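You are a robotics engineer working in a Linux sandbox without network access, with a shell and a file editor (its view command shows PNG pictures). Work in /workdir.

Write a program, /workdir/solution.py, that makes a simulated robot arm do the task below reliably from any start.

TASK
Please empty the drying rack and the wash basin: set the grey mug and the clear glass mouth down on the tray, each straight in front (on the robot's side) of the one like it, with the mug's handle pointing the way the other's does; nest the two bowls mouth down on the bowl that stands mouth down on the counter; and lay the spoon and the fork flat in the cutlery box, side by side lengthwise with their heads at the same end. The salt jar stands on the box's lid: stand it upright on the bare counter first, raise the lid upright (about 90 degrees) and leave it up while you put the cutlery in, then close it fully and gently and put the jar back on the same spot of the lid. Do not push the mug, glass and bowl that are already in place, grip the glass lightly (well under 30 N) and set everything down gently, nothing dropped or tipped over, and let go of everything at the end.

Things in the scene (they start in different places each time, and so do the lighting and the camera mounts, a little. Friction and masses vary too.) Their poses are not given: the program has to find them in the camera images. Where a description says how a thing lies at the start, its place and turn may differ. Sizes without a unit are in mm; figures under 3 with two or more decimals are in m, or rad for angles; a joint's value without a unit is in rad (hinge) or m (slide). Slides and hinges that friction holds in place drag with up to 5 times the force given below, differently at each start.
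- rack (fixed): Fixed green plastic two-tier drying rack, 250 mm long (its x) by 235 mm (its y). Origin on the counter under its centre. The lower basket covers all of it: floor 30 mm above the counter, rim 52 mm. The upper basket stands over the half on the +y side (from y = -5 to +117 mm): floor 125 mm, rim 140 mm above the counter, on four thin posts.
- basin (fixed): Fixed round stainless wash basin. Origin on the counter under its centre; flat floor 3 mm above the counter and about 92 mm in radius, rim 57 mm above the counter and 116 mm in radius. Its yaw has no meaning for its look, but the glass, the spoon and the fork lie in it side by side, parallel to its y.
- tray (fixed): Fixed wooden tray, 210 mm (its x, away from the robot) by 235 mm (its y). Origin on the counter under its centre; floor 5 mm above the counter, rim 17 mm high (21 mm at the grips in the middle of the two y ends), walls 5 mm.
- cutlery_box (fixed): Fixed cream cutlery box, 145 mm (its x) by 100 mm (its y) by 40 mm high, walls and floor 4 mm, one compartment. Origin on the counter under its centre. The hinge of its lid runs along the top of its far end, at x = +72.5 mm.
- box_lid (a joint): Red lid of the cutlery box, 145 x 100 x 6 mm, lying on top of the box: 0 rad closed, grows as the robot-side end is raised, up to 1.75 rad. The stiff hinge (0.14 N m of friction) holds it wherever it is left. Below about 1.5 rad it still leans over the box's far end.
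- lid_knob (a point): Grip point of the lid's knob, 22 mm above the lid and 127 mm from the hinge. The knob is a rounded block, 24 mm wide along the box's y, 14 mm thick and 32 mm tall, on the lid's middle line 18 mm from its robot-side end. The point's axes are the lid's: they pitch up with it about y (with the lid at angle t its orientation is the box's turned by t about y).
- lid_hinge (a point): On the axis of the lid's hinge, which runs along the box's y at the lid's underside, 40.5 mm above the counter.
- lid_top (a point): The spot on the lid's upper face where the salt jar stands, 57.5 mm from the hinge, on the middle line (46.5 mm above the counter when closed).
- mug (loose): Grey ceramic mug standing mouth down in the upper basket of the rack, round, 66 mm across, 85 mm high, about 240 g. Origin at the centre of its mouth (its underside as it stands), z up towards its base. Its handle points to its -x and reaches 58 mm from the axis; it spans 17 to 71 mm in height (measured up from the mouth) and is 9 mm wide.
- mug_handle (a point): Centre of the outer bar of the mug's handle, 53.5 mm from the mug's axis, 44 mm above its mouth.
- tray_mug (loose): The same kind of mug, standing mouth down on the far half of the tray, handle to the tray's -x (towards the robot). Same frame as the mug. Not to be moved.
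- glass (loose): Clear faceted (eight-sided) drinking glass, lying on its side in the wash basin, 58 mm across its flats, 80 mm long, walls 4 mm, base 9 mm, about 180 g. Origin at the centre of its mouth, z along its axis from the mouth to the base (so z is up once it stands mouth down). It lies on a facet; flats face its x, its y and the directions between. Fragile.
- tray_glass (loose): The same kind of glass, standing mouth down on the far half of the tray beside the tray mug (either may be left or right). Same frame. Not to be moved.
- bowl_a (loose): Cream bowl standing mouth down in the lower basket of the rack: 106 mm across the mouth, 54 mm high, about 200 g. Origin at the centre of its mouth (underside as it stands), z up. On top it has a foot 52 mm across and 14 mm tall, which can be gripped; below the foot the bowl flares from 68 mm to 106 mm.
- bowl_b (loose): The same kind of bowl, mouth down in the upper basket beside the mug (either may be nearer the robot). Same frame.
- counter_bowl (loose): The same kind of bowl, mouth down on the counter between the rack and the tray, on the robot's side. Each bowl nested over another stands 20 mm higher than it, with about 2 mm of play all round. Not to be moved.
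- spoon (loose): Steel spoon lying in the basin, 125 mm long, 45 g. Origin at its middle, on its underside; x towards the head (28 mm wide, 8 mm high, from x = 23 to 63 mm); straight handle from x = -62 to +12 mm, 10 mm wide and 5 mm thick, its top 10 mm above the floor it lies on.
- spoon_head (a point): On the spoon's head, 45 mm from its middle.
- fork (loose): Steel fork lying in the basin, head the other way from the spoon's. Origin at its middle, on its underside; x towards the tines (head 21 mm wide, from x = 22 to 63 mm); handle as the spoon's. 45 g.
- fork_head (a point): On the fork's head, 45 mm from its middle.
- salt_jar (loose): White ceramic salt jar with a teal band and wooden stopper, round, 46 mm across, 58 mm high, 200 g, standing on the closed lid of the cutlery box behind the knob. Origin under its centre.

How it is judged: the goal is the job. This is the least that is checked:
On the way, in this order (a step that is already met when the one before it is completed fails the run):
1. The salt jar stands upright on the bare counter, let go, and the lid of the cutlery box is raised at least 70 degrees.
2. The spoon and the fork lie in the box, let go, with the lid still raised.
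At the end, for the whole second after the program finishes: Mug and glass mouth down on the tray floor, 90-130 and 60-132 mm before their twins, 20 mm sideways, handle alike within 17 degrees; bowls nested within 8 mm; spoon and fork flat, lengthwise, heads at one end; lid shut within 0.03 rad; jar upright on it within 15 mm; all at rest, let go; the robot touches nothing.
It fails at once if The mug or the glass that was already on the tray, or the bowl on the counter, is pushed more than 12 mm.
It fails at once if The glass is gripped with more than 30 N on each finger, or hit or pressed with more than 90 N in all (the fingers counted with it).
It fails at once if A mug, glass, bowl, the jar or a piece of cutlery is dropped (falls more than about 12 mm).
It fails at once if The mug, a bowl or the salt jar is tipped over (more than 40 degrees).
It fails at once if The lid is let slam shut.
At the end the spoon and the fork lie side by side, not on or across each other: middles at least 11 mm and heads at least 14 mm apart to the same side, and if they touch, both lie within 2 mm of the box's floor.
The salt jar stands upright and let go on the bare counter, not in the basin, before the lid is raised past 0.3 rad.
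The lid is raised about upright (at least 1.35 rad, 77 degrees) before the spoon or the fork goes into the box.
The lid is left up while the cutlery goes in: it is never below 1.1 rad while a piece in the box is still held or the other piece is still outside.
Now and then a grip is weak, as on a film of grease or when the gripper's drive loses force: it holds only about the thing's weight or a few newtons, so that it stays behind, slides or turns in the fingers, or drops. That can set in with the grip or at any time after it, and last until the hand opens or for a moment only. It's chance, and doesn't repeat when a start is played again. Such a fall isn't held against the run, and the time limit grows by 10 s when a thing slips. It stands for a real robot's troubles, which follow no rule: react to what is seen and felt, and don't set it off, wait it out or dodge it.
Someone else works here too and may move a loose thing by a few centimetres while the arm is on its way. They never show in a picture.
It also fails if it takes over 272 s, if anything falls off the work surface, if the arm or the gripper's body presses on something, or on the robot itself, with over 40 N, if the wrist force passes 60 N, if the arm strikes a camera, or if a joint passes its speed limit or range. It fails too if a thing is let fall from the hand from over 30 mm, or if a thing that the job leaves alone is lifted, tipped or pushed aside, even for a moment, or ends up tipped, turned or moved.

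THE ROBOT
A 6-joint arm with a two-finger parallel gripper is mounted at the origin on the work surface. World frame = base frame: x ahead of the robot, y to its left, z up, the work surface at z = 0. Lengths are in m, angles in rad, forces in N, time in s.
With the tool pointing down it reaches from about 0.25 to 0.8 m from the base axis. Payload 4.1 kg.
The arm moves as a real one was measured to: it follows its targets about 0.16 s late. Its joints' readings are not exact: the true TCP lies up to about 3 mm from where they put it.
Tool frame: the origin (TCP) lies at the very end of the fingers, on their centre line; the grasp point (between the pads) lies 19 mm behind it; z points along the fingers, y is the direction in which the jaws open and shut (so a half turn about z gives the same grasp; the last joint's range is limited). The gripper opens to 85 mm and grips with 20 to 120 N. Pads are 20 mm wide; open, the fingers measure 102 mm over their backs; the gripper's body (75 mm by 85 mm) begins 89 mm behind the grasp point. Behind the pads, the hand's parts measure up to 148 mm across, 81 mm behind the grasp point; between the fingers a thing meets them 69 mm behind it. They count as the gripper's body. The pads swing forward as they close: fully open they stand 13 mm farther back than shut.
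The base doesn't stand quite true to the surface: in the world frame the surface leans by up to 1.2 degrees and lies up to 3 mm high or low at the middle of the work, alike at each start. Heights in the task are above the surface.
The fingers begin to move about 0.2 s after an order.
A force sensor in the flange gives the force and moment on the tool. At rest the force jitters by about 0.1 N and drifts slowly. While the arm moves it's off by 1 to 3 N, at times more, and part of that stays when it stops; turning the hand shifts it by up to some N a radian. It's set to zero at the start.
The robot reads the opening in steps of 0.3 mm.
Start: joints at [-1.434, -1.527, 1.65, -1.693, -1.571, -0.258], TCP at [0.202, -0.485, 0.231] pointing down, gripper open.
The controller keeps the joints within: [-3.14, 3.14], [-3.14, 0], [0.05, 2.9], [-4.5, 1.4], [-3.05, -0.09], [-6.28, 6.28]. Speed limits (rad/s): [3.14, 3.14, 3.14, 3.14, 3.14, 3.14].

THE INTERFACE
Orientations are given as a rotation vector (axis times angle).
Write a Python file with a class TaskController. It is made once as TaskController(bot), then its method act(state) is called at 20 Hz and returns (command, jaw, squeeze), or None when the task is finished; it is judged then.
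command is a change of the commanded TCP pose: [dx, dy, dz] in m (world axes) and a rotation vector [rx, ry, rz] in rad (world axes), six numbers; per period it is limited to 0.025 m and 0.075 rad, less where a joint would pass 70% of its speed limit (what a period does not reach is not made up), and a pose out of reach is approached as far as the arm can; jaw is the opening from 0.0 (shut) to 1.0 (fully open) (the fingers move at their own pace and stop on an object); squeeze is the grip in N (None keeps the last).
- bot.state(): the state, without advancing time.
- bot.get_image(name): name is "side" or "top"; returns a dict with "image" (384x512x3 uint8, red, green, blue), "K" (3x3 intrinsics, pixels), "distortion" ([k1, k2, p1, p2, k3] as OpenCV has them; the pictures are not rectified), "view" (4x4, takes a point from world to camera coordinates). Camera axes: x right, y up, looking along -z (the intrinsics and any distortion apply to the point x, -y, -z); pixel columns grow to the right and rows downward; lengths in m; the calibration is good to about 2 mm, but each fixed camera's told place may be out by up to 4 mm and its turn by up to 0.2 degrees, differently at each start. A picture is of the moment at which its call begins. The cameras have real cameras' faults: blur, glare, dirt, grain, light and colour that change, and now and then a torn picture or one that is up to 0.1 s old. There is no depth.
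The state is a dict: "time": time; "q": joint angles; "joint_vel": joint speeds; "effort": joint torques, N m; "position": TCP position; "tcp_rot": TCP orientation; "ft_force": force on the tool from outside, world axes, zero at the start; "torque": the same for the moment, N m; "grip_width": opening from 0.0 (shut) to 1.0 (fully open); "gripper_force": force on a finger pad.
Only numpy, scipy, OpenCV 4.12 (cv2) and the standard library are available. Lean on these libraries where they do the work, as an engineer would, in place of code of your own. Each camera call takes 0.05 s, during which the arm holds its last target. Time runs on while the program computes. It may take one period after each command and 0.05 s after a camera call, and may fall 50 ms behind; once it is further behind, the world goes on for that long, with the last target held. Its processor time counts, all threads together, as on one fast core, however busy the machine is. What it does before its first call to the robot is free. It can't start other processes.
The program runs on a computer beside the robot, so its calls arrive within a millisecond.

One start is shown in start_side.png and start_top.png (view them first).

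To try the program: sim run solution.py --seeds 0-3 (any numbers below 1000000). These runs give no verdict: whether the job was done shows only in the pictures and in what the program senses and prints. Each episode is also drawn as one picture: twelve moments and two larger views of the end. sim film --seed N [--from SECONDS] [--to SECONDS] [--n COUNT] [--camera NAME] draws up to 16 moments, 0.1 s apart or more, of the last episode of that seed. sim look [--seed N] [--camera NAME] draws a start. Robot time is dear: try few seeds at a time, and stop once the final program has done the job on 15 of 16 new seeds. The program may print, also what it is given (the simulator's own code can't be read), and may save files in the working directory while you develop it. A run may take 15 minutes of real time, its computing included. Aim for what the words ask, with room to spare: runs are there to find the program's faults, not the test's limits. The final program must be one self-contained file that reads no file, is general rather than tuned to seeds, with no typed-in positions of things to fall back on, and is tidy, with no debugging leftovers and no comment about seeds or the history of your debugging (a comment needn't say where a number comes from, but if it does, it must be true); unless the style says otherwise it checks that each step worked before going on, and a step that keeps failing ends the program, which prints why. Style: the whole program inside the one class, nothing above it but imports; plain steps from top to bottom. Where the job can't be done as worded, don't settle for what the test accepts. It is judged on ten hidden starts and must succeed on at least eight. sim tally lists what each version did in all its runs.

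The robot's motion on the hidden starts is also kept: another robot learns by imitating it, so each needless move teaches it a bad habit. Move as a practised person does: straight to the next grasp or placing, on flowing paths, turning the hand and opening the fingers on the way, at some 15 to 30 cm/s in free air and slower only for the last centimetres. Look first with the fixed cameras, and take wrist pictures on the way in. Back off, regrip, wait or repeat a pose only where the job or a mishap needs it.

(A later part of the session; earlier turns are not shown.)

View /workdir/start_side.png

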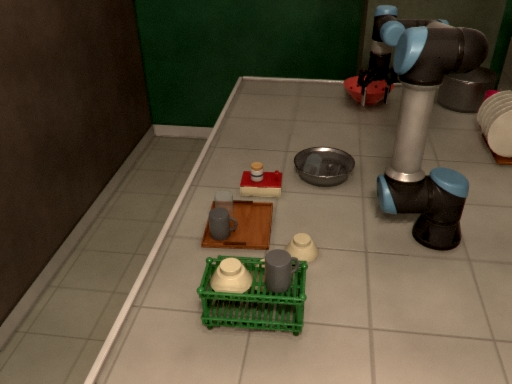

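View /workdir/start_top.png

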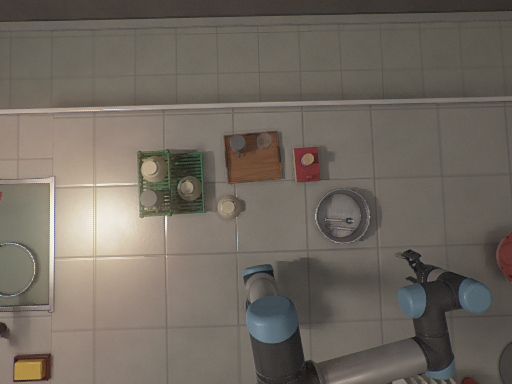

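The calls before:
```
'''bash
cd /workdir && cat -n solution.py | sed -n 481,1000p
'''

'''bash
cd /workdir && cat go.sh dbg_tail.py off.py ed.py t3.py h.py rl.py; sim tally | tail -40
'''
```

```text
   481	            yield from self.follow([self.target + [0, 0, 0.03, 0, 0]])
   482	            self.lid = self.lid_angle()
   483	        else:
   484	            yield from self.step_aside(self.pose[name][:3])
   485	            self.find_again(name)
   486	
   487	    def step_aside(self, place):
   488	        """Moves the hand up and to the right of a place, from where the arm does not hide it from the cameras."""
   489	        right = place[1] < -0.1
   490	        high = max(self.target[2] + 0.02, 0.23 if right else 0.26)
   491	        camera = self.views["top"]["matrix"]
   492	        eye = -np.linalg.solve(camera[:, :3], camera[:, 3])
   493	        aside = (place + (eye - place) * high / eye[2])[:2] - [0, 0.16 if right else 0.24]
   494	        aside *= np.clip(np.linalg.norm(aside), 0.35, 0.7) / np.linalg.norm(aside)
   495	        yield from self.follow([np.r_[self.target[:2], high, self.target[3:]], np.r_[aside, high, self.target[3], 0]])
   496	        yield from self.pause(0.2)
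   497	
   498	    def find_again(self, name):
   499	        """Looks for a thing where it was last known to be and, failing that, on every surface round about."""
   500	        both = top, side = self.picture("top", 3), self.picture("side", 3)
   501	        changes = [self.changes(view) for view in both]
   502	        last = self.pose.pop(name)
   503	        self.stood.pop(name, None)
   504	
   505	        def views(height):
   506	            faint = height != self.BASIN_FLOOR if name in self.CUTLERY else height == 0 and "glass" in name
   507	            return (changes if faint else both)[:2 if "glass" in name else 1]
   508	
   509	        sure = 0.8 if name in self.CUTLERY else 0.45 if name in ("set_glass", "jar") else 0.3
   510	        found, score = self.fit(views(last[2]), name, last, 0.016, 0.3 * (name in ("glass", *self.CUTLERY)))
   511	        finds = [(score if self.ground(found[None], name)[0] == found[2] else 0, name, found)]
   512	        if finds[0][0] < sure:
   513	            for shape in ("glass", "set_glass") if "glass" in name else (name,):
   514	                # The glass's two ends look alike, so it is taken to have turned the shorter way.
   515	                turn = np.pi if shape in self.CUTLERY else np.pi / 2 if shape == "glass" else 0
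   516	                heights = self.ground(last[:3] + self.grid(*[np.linspace(-0.1, 0.1, 21)] * 2, [0]), shape)
   517	                for height in np.unique(heights[heights >= 0]):
   518	                    found, score = self.fit(views(height), shape, np.r_[last[:2], height, last[3]], 0.1, turn,
   519	                                            step=0.005 if shape == "glass" else 0.004,
   520	                                            allowed=lambda p: (self.ground(p, shape) == height) & self.vacant(p, shape))
   521	                    finds.append((score, shape, found))
   522	        self.note("finds", [(round(float(s), 2), n, p * [1000, 1000, 1000, 57.3]) for s, n, p in finds])
   523	        score, name, found = max(finds, key=lambda find: find[0])
   524	        if score < 0.55 * sure:
   525	            raise self.GiveUp(f"the {name} is nowhere to be seen in a pose in which it can be gripped")
   526	        if name == "mug":
   527	            found[3] = self.mug_yaw(top, side, found)
   528	        self.pose[name] = found
   529	        self.note_clarity(name, (top, side))
   530	
   531	    def note_clarity(self, name, views):
   532	        """Notes how well a thing shows in its place, to compare later pictures with."""
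   533	        for view in views:
   534	            self.clarity[name, view["name"]] = self.fit([view], name, self.pose[name], 0, step=0.002)[1]
   535	
   536	    def ground(self, points, name):
   537	        """The height of what the thing would rest on at each of these places; -1 where it could not rest."""
   538	        pose, heights = self.pose, np.zeros(len(points))
   539	        surfaces = [(pose["tray"], (0.08, 0.093), 0, 0.005), (pose["basin"], (0, 0), 0.075, self.BASIN_FLOOR),
   540	                    (pose["box"], (0.055, 0.036), 0, 0.004 if self.lid > 1 else 0.0465),
   541	                    (pose["rack"], (0.095, 0.088), 0, 0.03), (self.at(pose["rack"], 0, 0.056, 0), (0.095, 0.03), 0, 0.125)]
   542	        if name in ("bowl_a", "bowl_b"):
   543	            under = pose["counter_bowl" if name == "bowl_a" else "bowl_a"]
   544	            surfaces.append((under, (0, 0), 0.015, under[2] + 0.02))
   545	        for centre, halves, radius, height in surfaces:
   546	            gap = self.gap(points, centre, *halves) - radius
   547	            heights[gap < 0.045] = -1
   548	            heights[gap <= 0] = height
   549	        return heights
   550	
   551	    def vacant(self, points, name):
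   552	        """Where the named thing could be without being in another's place."""
   553	        free = np.ones(len(points), bool)
   554	        for other, pose in self.pose.items():
   555	            if other != name and other in self.CUTLERY and name in self.CUTLERY:
   556	                free &= self.gap(points, pose, 0.05, 0) > 0.011
   557	            elif other != name and other in self.SIZES and not ("bowl" in name and "bowl" in other and pose[2] < 0.025):
   558	                free &= self.gap(points, pose) > 0.04
   559	        return free
   560	
   561	    def glance(self, watch):
   562	        """A look on the way at whatever is in sight. Returns whether the watched thing has moved."""
   563	        self.last_glance = self.state["time"]
   564	        shares = self.in_sight("top")
   565	        if watch in shares and shares[watch] < 0.9 and watch not in ("bowl_a", *self.CUTLERY):
   566	            if self.in_sight("side")[watch] > 0.8:
   567	                return self.has_moved(watch, self.picture("side"), 1)
   568	        view = self.picture("top")
   569	        if not self.held and watch in self.pose and self.pose[watch][2] == self.BASIN_FLOOR:
   570	            well_clear = cv2.erode(view["clear"], np.ones((13, 13)))
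   571	            for layer in self.LAYERS:
   572	                cv2.copyTo(view[layer], well_clear, self.backdrop["top"][layer])
   573	        if shares.get(watch, 0) > 0.45 and self.has_moved(watch, view, shares[watch]):
   574	            return True
   575	        for name, share in shares.items():
   576	            if share > 0.95 and name in self.stood and not self.held:
   577	                self.calibrate(name, view)
   578	            elif share > 0.95 and name != watch and (name, "top") in self.clarity:
   579	                self.has_moved(name, view, share)
   580	        return False
   581	
   582	    def has_moved(self, name, view, share):
   583	        """Checks that a thing still shows where it was. If it clearly shows elsewhere, takes that as its place."""
   584	        pose, usual = self.pose[name], share * self.clarity.get((name, view["name"]), 0.4)
   585	        cutlery = name in self.CUTLERY
   586	        if (cutlery or name == "glass") and pose[2] != self.BASIN_FLOOR:
   587	            return False
   588	        least = 0.005 if view["name"] == "top" and name not in ("mug", "glass") else 0.01
   589	        wobble = self.grid(*[(-0.0025, 0, 0.0025)] * 2, [0])
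   590	        for again in (False, True):
   591	            view = self.picture(view["name"]) if again else view
   592	            here = self.score(view, name, pose, wobble).max()
   593	            self.note("   glance", name, view["name"], here / usual, share, np.linalg.norm(self.hand - pose[:3]))
   594	            if here > 0.7 * usual:
   595	                return False
   596	            found, score = self.fit([view], name, pose, 0.056, 0.2 * cutlery, allowed=lambda p: self.vacant(p, name))
   597	            self.note("   search", name, view["name"], (found - pose)[:2] * 1000, here, score, usual, share)
   598	            if score < max(0.6 * usual, 0.18, here / 0.65) or self.gap(found, pose) < least:
   599	                return False
   600	        if share < 0.75 or (share < 0.9 and name in self.CUTLERY):
   601	            raise self.Mishap(name, "it has moved and is partly hidden")
   602	        self.pose[name] = self.fit([view], name, found, 0.004, 0.4 * (name in ("glass", *self.CUTLERY)))[0]
   603	        print(f"{self.state['time']:.1f} s: the {name} has moved.")
   604	        return True
   605	
   606	    def in_sight(self, camera):
   607	        """For each loose thing, the share of it that the arm does not hide from this camera."""
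   608	        view = self.views[camera]
   609	        clear = self.unhidden(view, self.state)
   610	        rims = {name: self.ring(1000 * radius, 0, 1000 * height, sides=8) for name, (radius, height) in self.SIZES.items()}
   611	        rims["mug"] = np.r_[rims["mug"], self.grid([-0.058], (-0.02, 0.02), [0.05])]
   612	        rims.update(dict.fromkeys(self.CUTLERY, self.grid(np.linspace(-0.07, 0.015, 8), (-0.008, 0.008), [0])))
   613	        return {name: cv2.remap(clear, self.pixels(view, self.placed(rim, self.pose[name]))[None], None, cv2.INTER_NEAREST).mean()
   614	                for name, rim in rims.items() if name in self.pose and name != self.held}
   615	
   616	    def calibrate(self, name, view):
   617	        """Looks for a thing just set down, and returns whether it is there.
   618	
   619	        In the directions in which the grip fixed it, it stands where the hand was: that ties the cameras to the arm.
   620	        """
   621	        axes = self.stood.pop(name, None)
   622	        found, score = self.fit([view], name, self.pose[name], 0.016)
   623	        self.note("calib", name, view["name"], (found - self.pose[name])[:2] * 1000, score, "shift", self.shift[:2] * 1000)
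   624	        if score < (0.33 if name == "set_glass" else 0.2):
   625	            return False
   626	        if axes is not None and self.gap(found, self.pose[name]) < 0.012:
   627	            gain = self.doubt @ axes.T @ np.linalg.inv(axes @ self.doubt @ axes.T + len(axes) * np.eye(len(axes)))
   628	            self.doubt += np.eye(2) - gain @ axes @ self.doubt
   629	            self.correct(gain @ axes @ (found - self.pose[name])[:2])
   630	        if name == "mug":
   631	            found[3] = self.mug_yaw(view, None, found)
   632	        self.pose[name], self.clarity[name, view["name"]] = found, score
   633	        return True
   634	
   635	    def correct(self, change):
   636	        """Takes the hand to be this much farther along x and y, as the cameras see it, than was thought."""
   637	        self.shift[:2] += change
   638	        self.target[:2] += change
   639	
   640	    def mug_yaw(self, top, side, mug):
   641	        """In the rack, the slats drown the handle from above; if the side camera can't see it, it is behind the mug."""
   642	        if mug[2] < 0.01:
   643	            by_twin = self.gap(mug, self.before("tray_mug", 0.1)) < 0.03
   644	            return self.handle_yaw(top, np.r_[mug[:3], 0], 2.4 if by_twin else np.pi, (-1, 0, 0.8 if mug[2] else 0))[0]
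   645	        yaw, score = self.handle_yaw(side if mug[2] > 0.1 else top, np.r_[mug[:3], 0], 1.9, (1, -1.2, 0.7))
   646	        self.note("handle", np.degrees(yaw), score)
   647	        return yaw if score > 0.24 else 1.15
   648	
   649	    def lid_angle(self):
   650	        view = self.picture("side")
   651	        slab = self.grid((-0.145, 0), (-0.05, 0.05), (0, 0.006))
   652	        angles = np.arange(-0.04, 1.76, 0.02)
   653	        scores = []
   654	        for angle in angles:
   655	            points, normals, _ = self.outline(view, [self.placed(self.on_lid(slab, angle), self.pose["box"])])
   656	            scores.append(self.edges(view, points[None], normals, self.shapes["box"][1]).mean())
   657	        self.note("lid", angles[np.argmax(scores)], max(scores))
   658	        return max(angles[np.argmax(scores)], 0)
   659	
   660	    # ---------------------------------------------------------------- seeing
   661	
   662	    def survey(self):
   663	        """Finds everything, and brings the two cameras into agreement."""
   664	        both = top, side = self.picture("top", 3), self.picture("side", 3)
   665	        pose = self.pose
   666	        reach = (0.25, 0.85, -0.6, 0.65)
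   667	        for name, colour, size in (("rack", (-1, 1.5, -0.5), 0.24), ("box", (0.5, -1.5, 1), 0.11)):
   668	            pose[name] = self.fit([top], name, self.blob(top, colour, size, reach), 0.06, turn=0.2, step=0.006)[0]
   669	        rack, box = pose["rack"], pose["box"]
   670	        for name, around, span in (("mug", self.at(rack, 0, 0.056, 0.125), (0.09, 0.03)),
   671	                                   ("bowl_b", self.at(rack, 0, 0.056, 0.125), (0.09, 0.03)),
   672	                                   ("bowl_a", self.at(rack, 0, -0.06, 0.03), (0.09, 0.03)),
   673	                                   ("jar", self.at(box, 0.015, 0, 0.0465), 0.04)):
   674	            pose[name] = self.fit([top], name, around, span)[0]
   675	
   676	        # Both cameras are a little out; the side one is the worse judge of y.
   677	        differ = np.median([self.fit([side], name, pose[name], 0.02)[0][:3] - pose[name][:3]
   678	                            for name in ("rack", "box", "jar", "mug", "bowl_b")], axis=0)
   679	        self.bias["top"] -= differ * [0.5, 0.25, 0]
   680	        self.bias["side"] += differ * [0.5, 0.75, 0]
   681	        for p in pose.values():
   682	            p[:3] += differ * [0.5, 0.25, 0]
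   683	
   684	        pose["mug"] = self.fit(both, "mug", pose["mug"], 0.004)[0]
   685	        pose["mug"][3] = self.mug_yaw(top, side, pose["mug"])
   686	        rough = self.blob(top, (0.5, 0.5, -1), 0.22, reach)
   687	        tray = pose["tray"] = self.fit(both, "tray", rough, 0.084, turn=0.1, step=0.007)[0]
   688	        # The tray's wood shows through the glass and not through the mug.
   689	        slots = sorted((self.at(tray, 0.05, y, 0.005) for y in (-0.055, 0.055)), key=lambda p: self.warmth(top, p))
   690	        for name, slot in zip(("tray_mug", "tray_glass"), slots):
   691	            pose[name] = self.fit(both, name, slot, 0.03)[0]
   692	        between = np.array([tray[0] - 0.18, (rack[1] + tray[1]) / 2 - 0.05, 0, 0])
   693	        pose["counter_bowl"] = self.fit([top], "counter_bowl", between, 0.14, allowed=lambda p: (
   694	            (self.gap(p, rack, 0.125, 0.118) > 0.03) & (self.gap(p, tray, 0.105, 0.118) > 0.03)))[0]
   695	
   696	        rough = self.blob(top, (-1, -1, 1.6), 0.2, (*reach[:3], box[1]))
   697	        rough = self.fit([side], "basin_rim", rough, 0.15, step=0.006)[0]
   698	        pose["basin"] = self.fit([top], "basin", rough, 0.012, step=0.003)[0]
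   699	        floor = self.at(pose["basin"], 0, 0, self.BASIN_FLOOR)
   700	        inner = self.fit([top], "spoon", floor, 0.036, np.pi, 0.003, lambda p: self.gap(p, floor) < 0.036)[0]
   701	        inner = self.at(inner, self.local(floor, inner)[0], 0, 0)
< truncated lines 222-274 >
....LAYERS}
   755	        change = np.linalg.norm(view["tone"] - 0.6 * view["tone"].mean(axis=2, keepdims=True), axis=2)
   756	        return view | {"change": change / (change + 0.08)}
   757	
   758	    def unhidden(self, view, state):
   759	        """A mask that is 0 where the arm shows in this camera."""
   760	        clear = np.ones(view["colour"].shape[:2], np.uint8)
   761	        for a, b, radius in self.limbs(state):
   762	            ends = self.pixels(view, np.array([a, b])).round().astype(int)
   763	            width = 2 * radius * view["focal"] / min(self.depth(view, a), self.depth(view, b))
   764	            cv2.line(clear, tuple(ends[0]), tuple(ends[1]), 0, int(width) + 1)
   765	        return clear
   766	
   767	    @staticmethod
   768	    def joint_frames(angles):
   769	        """The frames of the base and of the six links, in the robot's frame."""
   770	        frames = [np.diag([-1.0, -1.0, 1.0, 1.0])]
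   771	        for q, d, a, twist in zip(angles, (0.163, 0, 0, 0.134, 0.1, 0.1), (0, -0.425, -0.392, 0, 0, 0),
   772	                                  np.radians([90, 0, 0, 90, -90, 0])):
   773	            link = np.eye(4)
   774	            link[:3, :3] = Rotation.from_euler("ZX", [q, twist]).as_matrix()
   775	            link[:3, 3] = a * np.cos(q), a * np.sin(q), d
   776	            frames.append(frames[-1] @ link)
   777	        return np.array(frames)
   778	
   779	    def limbs(self, state):
   780	        """The arm and the hand as capsules: (end, end, radius)."""
   781	        frames = self.joint_frames(state["q"])
   782	        shoulder, elbow, wrist1, wrist2, wrist3, flange = frames[1:, :3, 3]
   783	        aside, across, along = 0.138 * frames[1, :3, 2], frames[6, :3, 0], frames[6, :3, 2]
   784	        tip, half = state["position"], 0.0425 * state["grip_width"]
   785	        parts = [(shoulder + aside, elbow + aside, 0.07), (elbow + aside, elbow, 0.07), (elbow, wrist1, 0.048),
   786	                 (wrist1 - 0.15 * aside, wrist2, 0.048), (1.25 * wrist2 - 0.25 * wrist3, wrist3, 0.048),
   787	                 (wrist3 - 0.02 * along, tip - 0.14 * along, 0.046)]
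   788	        if self.held in self.SIZES:
   789	            parts.append((tip, tip + 0.02 * along, 0.06))
   790	        for way in (across, -across):
   791	            knuckle = tip - 0.06 * along + (half + 0.022) * way
   792	            parts += [(tip - 0.02 * along + (half + 0.004) * way, knuckle, 0.013),
   793	                      (knuckle, tip - 0.11 * along + 0.055 * way, 0.02)]
   794	        return [(*self.LEAN.apply(np.array([a, b]) - self.ORIGIN, inverse=True), r) for a, b, r in parts]
   795	
   796	    def pixels(self, view, points):
   797	        ray = (points + self.bias[view["name"]]) @ view["matrix"][:, :3].T + view["matrix"][:, 3]
   798	        return (ray[..., :2] / ray[..., 2:]).astype(np.float32)
   799	
   800	    @staticmethod
   801	    def depth(view, points):
   802	        return points @ view["matrix"][2, :3] + view["matrix"][2, 3]
   803	
   804	    def blob(self, view, colour, size, area):
   805	        """The rough place of the patch of this size that has most of this colour."""
   806	        x, y = np.mgrid[area[0]:area[1]:0.005, area[2]:area[3]:0.005]
   807	        where = self.pixels(view, np.dstack([x, y, np.full(x.shape, 0.045)]))
   808	        plan = np.log(cv2.remap(view["colour"], where, None, cv2.INTER_LINEAR) + 20)
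   809	        likeness = np.clip((plan - np.median(plan, axis=(0, 1))) @ np.float32(colour), -0.3, 0.3)
   810	        best = cv2.blur(likeness, (round(size / 0.005),) * 2).argmax()
   811	        return np.array([x.flat[best], y.flat[best], 0, 0])
   812	
   813	    def fit(self, views, name, around, span, turn=0.0, step=0.004, allowed=None):
   814	        """Searches, coarse to fine, for the pose that suits the pictures best. Returns it and its score."""
   815	        pose, spans, steps = np.array(around), np.r_[np.broadcast_to(span, 2), turn], np.array([step, step, 0.05])
   816	        for _ in range(3):
   817	            xs, ys, turns = (np.arange(-n, n + 1) * s for n, s in zip(np.round(spans / steps), steps))
   818	            moves = self.grid(xs, ys, [0])
   819	            if allowed:
   820	                moves = moves[allowed(pose[:3] + moves)]
   821	                if not len(moves):
   822	                    return pose, -1.0
   823	            scores = np.array([np.mean([self.score(view, name, pose + [0, 0, 0, a], moves) for view in views], axis=0)
   824	                               for a in turns])
   825	            i, j = np.unravel_index(scores.argmax(), scores.shape)
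   826	            pose += np.r_[moves[j], turns[i]]
   827	            spans, steps = steps * [1, 1, turn > 0], steps / [4, 4, 2]
   828	        return pose, scores.max()
   829	
   830	    def score(self, view, name, pose, moves):
   831	        """How well a thing shows at this pose, for each of these displacements."""
   832	        middle = pose[:3] + [0, 0, 0.03]
   833	        slides = (self.pixels(view, middle + moves) - self.pixels(view, middle))[:, None]
   834	        if name in self.CUTLERY and "change" in view:
   835	            name = "stray_" + name
   836	        if isinstance(self.shapes[name], dict):
   837	            return sum(cv2.remap(view[layer], self.pixels(view, self.placed(marks[:, :3], pose)) + slides, None,
   838	                                 cv2.INTER_LINEAR if len(moves) > 100 else cv2.INTER_CUBIC) @ marks[:, 3]
   839	                       for layer, marks in self.shapes[name].items())
   840	        parts, tints = self.shapes[name]
   841	        points, normals, counts = self.outline(view, [self.placed(part, pose) for part in parts])
   842	        if "glass" in name and pose[2] == 0:
   843	            # On the pale counter, all that shows of a glass is a thin dark outline.
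   844	            return -3 * cv2.remap(view["ridges"], points + slides, None, cv2.INTER_LINEAR).clip(-0.2, 0.2).mean(axis=1)
   845	        tints = np.repeat(np.broadcast_to(tints, (len(parts), 3)), counts, axis=0)
   846	        evidence = self.edges(view, points + slides, normals, tints)
   847	        if name == "glass" and view["name"] == "side" and self.gap(pose, self.pose["basin"]) < 0.1:
   848	            window = np.zeros(view["clear"].shape, np.uint8)
   849	            opening = self.pixels(view, self.placed(self.ring(102, 57), self.pose["basin"]))
   850	            cv2.fillConvexPoly(window, opening.round().astype(np.int32), 1)
   851	            evidence *= cv2.remap(window, points + slides, None, cv2.INTER_NEAREST)
   852	        return evidence.mean(axis=1)
   853	
   854	    def outline(self, view, parts):
   855	        """Pixels and inward normals round convex parts, each hiding those that follow it."""
   856	        hulls, points, normals = [], [], []
   857	        for part in parts:
   858	            hull = cv2.convexHull(self.pixels(view, part))[:, 0]
   859	            sides = np.roll(hull, -1, axis=0) - hull
   860	            lengths = np.linalg.norm(sides, axis=1)
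   861	            ends = np.cumsum(lengths)
   862	            run = np.linspace(0.5, ends[-1], min(int(ends[-1] / 1.4), 70), endpoint=False)
   863	            i = np.searchsorted(ends, run)
   864	            along = sides[i] / lengths[i, None]
   865	            spots = hull[i] + along * (run - ends[i] + lengths[i])[:, None]
   866	            shown = [all(cv2.pointPolygonTest(h, tuple(p), True) < -0.7 for h in hulls) for p in spots]
   867	            hulls.append(hull)
   868	            points.append(spots[shown])
   869	            normals.append(along[shown, ::-1] * [-1, 1])
   870	        return np.vstack(points).astype(np.float32), np.vstack(normals).astype(np.float32), [len(p) for p in points]
   871	
   872	    @staticmethod
   873	    def edges(view, points, normals, tint):
   874	        """Evidence at each pixel for an edge with this normal, with more of the tint on its inner side."""
   875	        mode = cv2.INTER_LINEAR if len(points) > 100 else cv2.INTER_CUBIC
   876	        gx, gy = (cv2.remap(view[layer], points, None, mode) for layer in ("gx", "gy"))
   877	        nx, ny = (np.repeat(normals[:, k:k + 1], 3, axis=1) for k in (0, 1))
   878	        across, along = gx * nx + gy * ny, gx * ny - gy * nx
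   879	        good, bad = (np.sqrt(cv2.transform(g * g, np.ones((1, 3)))) for g in (across, along))
   880	        return (good - bad + 2 * cv2.transform(across * np.float32(tint), np.ones((1, 3)))) / (good + bad + 0.3)
   881	
   882	    def handle_yaw(self, view, mug, span, tint):
   883	        """The mug's yaw, within this span of its present one, at which the handle stands out best, and how well."""
   884	        arc = np.linspace(-1.1, 1.2, 15)
   885	        bar = np.c_[-0.033 - 0.0205 * np.cos(arc) ** 0.8, 0 * arc, 0.044 + 0.0235 * np.sin(arc)]
   886	        centre = self.fit([view], "mug", mug, 0.003, step=0.003)[0]
   887	        body = cv2.convexHull(self.pixels(view, self.placed(self.ring(33, 0, 85), centre)))
   888	        tone = cv2.transform(cv2.log(view["colour"] + 20), np.array([tint], float))
   889	        grey = np.median(cv2.getRectSubPix(tone, (15, 15), tuple(body.mean(axis=(0, 1)))))
   890	        aside = 0.0075 * view["focal"] / self.depth(view, mug[:3])
   891	        yaws = mug[3] + np.arange(-span, span, 0.035)
   892	        scores = []
   893	        for yaw in yaws:
   894	            line = self.pixels(view, self.placed(bar, np.r_[centre[:3], yaw]))
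   895	            normals = np.gradient(line, axis=0)[:, ::-1] * [-1, 1]
   896	            normals *= aside / np.linalg.norm(normals, axis=1, keepdims=True)
   897	            left, on, right = cv2.remap(tone, np.float32([line - normals, line, line + normals]), None, cv2.INTER_LINEAR)
   898	            ridge = np.tanh(4 * np.minimum(on - (left + right) / 2 - 0.3 * np.abs(left - right), on - grey + 0.35))
   899	            in_front = view["name"] == "side" and np.sin(yaw) < 0
   900	            shown = [in_front or cv2.pointPolygonTest(body, tuple(p), True) < -1 for p in line]
   901	            scores.append(np.mean(ridge * shown))
   902	        scores = np.convolve(scores, [0.25, 0.5, 0.25], "same")
   903	        self.hs = (yaws, scores * 8)
   904	        return yaws[scores.argmax()], scores.max()
   905	
   906	    # ---------------------------------------------------------------- shapes
   907	
   908	    def make_shapes(self):
   909	        """Convex parts and a tint for each thing; weighted marks for the thin, shiny cutlery."""
   910	        ring = self.ring
   911	
   912	        def block(xs, ys, zs):
   913	            return self.grid(xs, ys, zs) / 1000
   914	
   915	        def marks(*groups):
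   916	            return np.vstack([np.c_[p, np.full(len(p), weight / len(p))] for p, weight in groups]).astype(np.float32)
   917	
   918	        def stripe(start, stop, weight):
   919	            xs = np.arange(start, stop, 3.0)
   920	            return (block(xs, [0], [9]), weight), (block(xs, [-7, 7], [7]), -weight)
   921	
   922	        def silhouette(half):
   923	            shaft, head = np.arange(-59, 22, 3), np.arange(30, 58, 3)
   924	            return {"change": marks((block(shaft, (-3, 3), [8]), 1.5), (block(shaft, (-13, 13), [5]), -1.5),
   925	                                    (block(head, (3 - half, 0, half - 3), [5]), 1), (block(head, (-7 - half, half + 7), [5]), -1),
   926	                                    (block((-59, -55, 55, 59), (-3, 3), [6]), 0.5), (block((-72, -68, 69, 73), (-3, 3), [6]), -0.5))}
   927	
   928	        mug = [ring(32.5, 85), ring(33, 84, 0)], (0, -1, 1)
   929	        bowl = [ring(26, 54), ring(26, 54, 40), np.r_[ring(34, 40), ring(53, 2, 0)]], (1, 0, -0.8)
   930	        glass = [ring(31.4, 0, 80, sides=8)], (-0.5, 0, 1)
   931	        handle = *stripe(-60.5, 6, 1), *stripe(-60.5, -50, 0.2), *stripe(-72.5, -62, -0.37)
   932	        return {
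   933	            "rack": ([block((-125, 125), (-5, 117.5), (125, 140)),
   934	                      block((-125, 125), (-117.5, 117.5), (30, 52))], (-1, 1, 0)),
   935	            "tray": ([block((-105, 105), (-117.5, 117.5), (0, 17))], (1, 0, -1)),
   936	            "box": ([block((-72.5, 72.5), (-50, 50), (40.5, 46.5))], (1, -1, 0)),
   937	            "basin_rim": ([ring(116, 56), ring(97, 0, 30)], (-0.5, -0.5, 0)),
   938	            "basin": {"ridges": marks(*((ring(r, 14, sides=64), w) for r, w in ((85, 0.6), (92, -1), (99, 0.4))))},
   939	            "jar": ([ring(20.5, 49, 57), ring(22.5, 1, 47)], ((0.7, 0.7, -1.4), (-0.5, 0.4, 0.4))),
   940	            "mug": mug, "tray_mug": mug, "bowl_a": bowl, "bowl_b": bowl, "counter_bowl": bowl,
   941	            "tray_glass": glass, "set_glass": glass,
   942	            "glass": ([ring(31.4, -40, 40, sides=8)[:, ::-1] + [0, 0, 0.029]], (0.2, 0.6, 0.4)),
   943	            "spoon": {"ridges": marks(*handle),
   944	                      "glints": marks((block((33, 38, 43, 48, 53), (-7, 0, 7), [5]), 0.8),
   945	                                      (ring(1, 5, sides=16) * [28, 22, 1] + [0.043, 0, 0], -0.8))},
   946	            "fork": {"ridges": marks(*handle)},
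   947	            "stray_spoon": silhouette(14), "stray_fork": silhouette(10.5)}
   948	
   949	    @staticmethod
   950	    def ring(radius, *heights, sides=32):
   951	        """Points on level circles whose sizes are given in mm."""
   952	        a = (np.arange(sides) + 0.5) * 2 * np.pi / sides
   953	        return np.vstack([np.c_[radius * np.cos(a), radius * np.sin(a), np.full(sides, z)] for z in heights]) / 1000
   954	
   955	    @staticmethod
   956	    def grid(xs, ys, zs):
   957	        return np.stack(np.meshgrid(xs, ys, zs), axis=-1).reshape(-1, 3)
   958	
   959	    @staticmethod
   960	    def placed(points, pose):
   961	        """Takes points from a thing's own frame to the counter's."""
   962	        c, s = np.cos(pose[3]), np.sin(pose[3])
   963	        return points @ np.array([[c, s, 0], [-s, c, 0], [0, 0, 1]]) + pose[:3]
   964	
   965	    @staticmethod
   966	    def on_lid(points, angle):
   967	        """Takes points on the lid, measured from its hinge, to the box's frame."""
   968	        return Rotation.from_rotvec([0, angle, 0]).apply(points) + [0.0725, 0, 0.0405]
   969	
   970	    def at(self, pose, x, y, z):
   971	        return np.r_[self.placed(np.array([x, y, z]), pose), pose[3]]
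   972	
   973	    def local(self, points, pose):
   974	        """Takes points from the counter's frame to a thing's own."""
   975	        return self.placed(points[..., :3] - pose[:3], np.array([0, 0, 0, -pose[3]]))
   976	
   977	    def gap(self, points, pose, half_x=0.0, half_y=0.0):
   978	        """Level distance from points to a rectangle about a pose."""
   979	        return np.linalg.norm(np.maximum(np.abs(self.local(points, pose)[..., :2]) - [half_x, half_y], 0), axis=-1)
```

```text
#!/bin/bash
# run the program with logging; keeps runs/sN.pkl and runs/sN.txt
cd /workdir; mkdir -p runs; cat solution.py dbg_tail.py > dbg.py
sim run dbg.py --seeds $1 > out.txt
python3 - <<'P'
import re,os
t=open('out.txt').read()
for b in re.split(r'(?m)^(?=seed \d+:)',t):
    m=re.match(r'seed (\d+):',b); l=re.search(r'LOG (\S+)',b)
    if m: open(f'runs/s{m[1]}.txt','w').write(b)
    if m and l: os.rename(l[1],f'runs/s{m[1]}.pkl')
P


import pickle, time, os
np.set_printoptions(precision=1, suppress=True, linewidth=200)
Base = TaskController
class Rec:
    def __init__(s, bot): s.bot = bot; s.shots = []
    def state(s): return s.bot.state()
    def get_image(s, n):
        st = s.bot.state(); im = s.bot.get_image(n); 
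        if s.f.tell() < 9e7: pickle.dump(('im', n, st, dict(im, image=im['image'][90:370, 100:430].copy())), s.f)
        return im
class TaskController(Base):
    def __init__(s, bot):
        s.rec = Rec(bot); n = 'runs/%d.pkl' % (time.time_ns() // 1000 % 10**11); print('LOG', n); s.rec.f = open(n, 'wb')
        super().__init__(s.rec)
    def note(s, *a):
        if 'glance' in a[0] and a[3] > .8: return
        print('%.1f' % s.state['time'], *[('%.2f' % x if isinstance(x, (float, np.floating)) else x) for x in a])
    def act(s, st):
        r = super().act(st)
        pickle.dump(('st', st, dict(hand=s.hand, target=s.target.copy(), held=s.held, opening=s.opening, lid=s.lid, pose=s.pose, bias=s.bias, shift=s.shift)), s.rec.f); s.rec.f.flush()
        return r
from v import *
import time,importlib,solution
np.set_printoptions(precision=1,suppress=True,linewidth=220)
class Bot:
    def __init__(s,d,i=0): s.d=d; s.i={'top':i,'side':i}
    def state(s): return s.d['st']
    def get_image(s,n): s.i[n]+=1; return s.d[n][(s.i[n]-1)%len(s.d[n])]
def mk(sd,i=0):
    c=solution.TaskController(Bot(load(sd),i)); c.survey(); return c
wrap=lambda a:(a+np.pi)%(2*np.pi)-np.pi
def rel(c,a,b): return np.r_[c.local(a,b)[:2]*1000,np.degrees(wrap(a[3]-b[3]))]
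if __name__=='__main__':
  for sd in (map(int,sys.argv[1:]) if sys.argv[1:] else range(16)):
   for i in ((0,3) if sd<16 else (0,)):
    t=time.process_time(); c=mk(sd,i); t=time.process_time()-t; P=c.pose
    b=np.r_[P['basin'][:3],P['spoon'][3]]
    vs=[c.picture('top',3),c.picture('side',3)]
    print(sd,'%.1fs'%t,'%4.0f'%np.degrees(wrap(b[3])),*[rel(c,P[k],b) for k in('spoon','fork','glass')],'mug',rel(c,P['mug'],P['rack']),rel(c,P['tray_mug'],P['tray'])[:2],rel(c,P['tray_glass'],P['tray'])[:2],' '.join('%.2f'%c.clarity[k] for k in[('spoon','top'),('fork','top'),('glass','top'),('glass','side'),('counter_bowl','top'),('tray','top')]))
def rep(*pairs,f='solution.py'):
    s=open(f).read()
    for a,b in pairs:
        assert s.count(a)==1,(s.count(a),a)
        s=s.replace(a,b)
    open(f,'w').write(s)
def cut(a,b,new,f='solution.py'):
    s=open(f).read(); assert s.count(a)==1,(s.count(a),a); i=s.index(a); j=s.index(b,i+1)
    open(f,'w').write(s[:i]+new+s[j:])
from off import *
def pt(c,v,p,key,res=.00065,hx=.085,hy=.02):
    X,Y=np.meshgrid(np.arange(-hx,hx,res),np.arange(-hy,hy,res)); return cv2.remap(v[key],c.pixels(v,c.placed(np.dstack([X,Y,X*0+.008]),p)),None,cv2.INTER_CUBIC)
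if __name__=='__main__':
  T=[];M={'spoon':[],'fork':[]};R=[]
  for sd in range(56):
    c=mk(sd); v=c.backdrop['top']; P=c.pose; b=np.r_[P['basin'][:3],P['glass'][3]]; ims=[]
    R.append(np.r_[tuple(rel(c,P[k],np.r_[b[:3],(P['spoon'][3]+P['fork'][3]-np.pi)/2])[:2] for k in('spoon','fork','glass'))])
    for n in M:
        im=pt(c,v,P[n],'colour').mean(2); im=128+np.log(im/np.median(im))*260; M[n].append(pt(c,v,P[n],'ridges',.001,.085,.02))
        im=np.dstack([im]*3)
        for x in(-62,63): u=int((85+x)/.65); im[:14,u]=im[-14:,u]=(255,0,0)
        ims.append(im)
    im=np.vstack(ims+[ims[0][:5]*0]); cv2.putText(im,'%d %.0f %.0f'%(sd,R[-1][0],R[-1][2]),(60,12),0,.45,(255,255,0)); T.append(im)
  R=np.array(R); print(R.mean(0),R.std(0),R.min(0),R.max(0))
  G=np.vstack([np.hstack(T[i:i+7]) for i in range(0,56,7)]); m=np.hstack([128+np.mean(M[n],0)*300 for n in M]); m=cv2.resize(np.dstack([m]*3),(G.shape[1],216))
  save('pics/h.png',np.vstack([G,m]))
  np.set_printoptions(precision=2)
  for n in M: a=np.mean(M[n],0); print(n,(a[20,10:160:3]*100).astype(int)); print((a[:,45]*100).astype(int)); print((a[:,128]*100).astype(int))
from off import *
T=[]
for sd in range(16):
    c=mk(sd); v=c.picture('side',3); m=c.pose['mug']; u=c.pixels(v,m[:3]+[0,0,.04]).round().astype(int)
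    im=v['colour'][u[1]-28:u[1]+28,u[0]-28:u[0]+28]; im=cv2.resize(im/np.median(im[22:34,22:34],axis=(0,1))*90,None,fx=5,fy=5,interpolation=cv2.INTER_CUBIC)
    arc = np.linspace(-1.35, 1.35, 15)
    bar = np.c_[-0.033 - 0.0205 * np.cos(arc) ** 0.8, 0 * arc, 0.044 + 0.0225 * np.sin(arc)]
    for q in c.pixels(v,c.placed(bar,m)): cv2.circle(im,tuple(((q-u+28.5)*5).astype(int)),1,(255,0,0),-1)
    pl=np.zeros((280,200,3)); y,s=c.hs
    cv2.polylines(pl,[np.c_[np.arange(len(s))*200/len(s),180-s*20].astype(np.int32)],False,(255,255,255)); pl[180]=99;pl[:,::50]=99
    T.append(np.hstack([im,pl])); r=c.handle_yaw(v,c.pose['tray_mug'],.7,(-1,.3,.5)); print(sd,'%.0f %.2f | %.0f %.2f'%(np.degrees(m[3]),s.max()/8,np.degrees(r[0]-c.pose['tray'][3]),r[1]))
save('pics/h.png',np.vstack([np.hstack(T[i*4:i*4+4]) for i in range(4)]))
from off import *
def rd(sd):
    f=open(f'runs/s{sd}.pkl','rb'); I=[];S=[]
    while 1:
        try: r=pickle.load(f)
        except Exception: break
        if r[0]=='im':
            I.append(r[1:])
            if r[3]['image'].shape[0]<384: r[3]['image']=cv2.copyMakeBorder(r[3]['image'],90,14,100,82,cv2.BORDER_REPLICATE)
        else: S.append(dict(r[1],**r[2]))
    return I,S
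def trace(sd,a,b,k=1):
    for s in [s for s in rd(sd)[1] if a<=s['time']<=b][::k]:
        print('%.2f'%s['time'],s['hand']*1000,s['target']*[1000,1000,1000,57.3,57.3],'w %.1f g %.1f'%(s['grip_width']*85,s['gripper_force']),s['ft_force'],s['torque']*100)
def start(sd):
    I,S=rd(sd); d=dict(st=S[0],top=[i[2] for i in I if i[0]=='top'][:3],side=[i[2] for i in I if i[0]=='side'][:3])
    c=solution.TaskController(Bot(d)); c.state=S[0]; c.survey(); return c,I,S
def pic(c,i,S=None):
    c.bot=Bot({'st':i[1],i[0]:[i[2]]}); c.state=i[1]
    if S:
        s=min(S,key=lambda s:abs(s['time']-i[1]['time'])); c.pose=s['pose']; c.bias=s['bias']; c.hand=s['hand']; c.lid=s['lid']; c.target=s['target']
    return c.picture(i[0])
def show(sd,a,b,name,cam=None,r=40,n=12):
    c,I,S=start(sd); T=[]
    L=[i for i in I if a<=i[1]['time']<=b and cam in(None,i[0])]
    for j in np.unique(np.linspace(0,len(L)-1,n).astype(int)):
        i=L[j]; v=pic(c,i,S); p=c.pose[name] if isinstance(name,str) else np.array(name); u=c.pixels(v,p[:3]+[0,0,.03])
        im=cv2.getRectSubPix(v['colour'],(2*r,2*r),tuple(u)); k=240/r
        im=cv2.resize(im/np.percentile(im,90)*220,(480,480),interpolation=cv2.INTER_CUBIC)
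        for nm,p in c.pose.items():
            sh=c.shapes[nm]
            q=c.pixels(v,c.placed(c.grid([-.062,0,.063],[0],[.007]),p)) if isinstance(sh,dict) else c.outline(v,[c.placed(x,p) for x in sh[0]])[0][::3]
            for q in q: cv2.circle(im,tuple(((q-u+r)*k).astype(int)),1,(255,255,0),-1)
        cv2.putText(im,'%.1f'%i[1]['time'],(5,25),0,.8,(255,0,255),2); T.append(im)
    T+=[T[0]*0]*(-len(T)%4); save('pics/h.png',np.vstack([np.hstack(T[i:i+4]) for i in range(0,len(T),4)]))
versions 1-3: 18 runs
version 4, probe.py: 3 runs, on seeds 1-3; peak wrist force 16 N, highest fall 0 mm, largest shift of a thing to be left alone 0 mm
version 5, dbg.py: 1 runs, on seeds 2; peak wrist force 40 N, highest fall 0 mm, largest shift of a thing to be left alone 0 mm
version 6, dbg.py: 2 runs, on seeds 2-3; peak wrist force 20 N, highest fall 0 mm, largest shift of a thing to be left alone 0 mm
version 7, dbg.py: 4 runs, on seeds 3-6; peak wrist force 6 N, highest fall 0 mm, largest shift of a thing to be left alone 0 mm
version 8, dbg.py: 4 runs, on seeds 3-6; peak wrist force 16 N, highest fall 0 mm, largest shift of a thing to be left alone 0 mm
version 9, dbg.py: 2 runs, on seeds 3-4; peak wrist force 40 N, highest fall 0 mm, largest shift of a thing to be left alone 0 mm
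version 10, dbg.py: 4 runs, on seeds 5-8; peak wrist force 60 N, highest fall 0 mm, largest shift of a thing to be left alone 2 mm
version 11, dbg.py: 4 runs, on seeds 8-11; peak wrist force 21 N, highest fall 0 mm, largest shift of a thing to be left alone 0 mm
version 12, dbg.py: 2 runs, on seeds 12-13; peak wrist force 36 N, highest fall 0 mm, largest shift of a thing to be left alone 4 mm
version 13, dbg.py: 2 runs, on seeds 14-15; peak wrist force 71 N, highest fall 0 mm, largest shift of a thing to be left alone 0 mm
version 14, dbg.py: 2 runs, on seeds 15-16; peak wrist force 28 N, highest fall 6 mm, largest shift of a thing to be left alone 11 mm
version 15, cap.py: 40 runs, on seeds 16-55; peak wrist force 0 N, highest fall 0 mm, largest shift of a thing to be left alone 0 mm
The program as it stands hasn't run.
```

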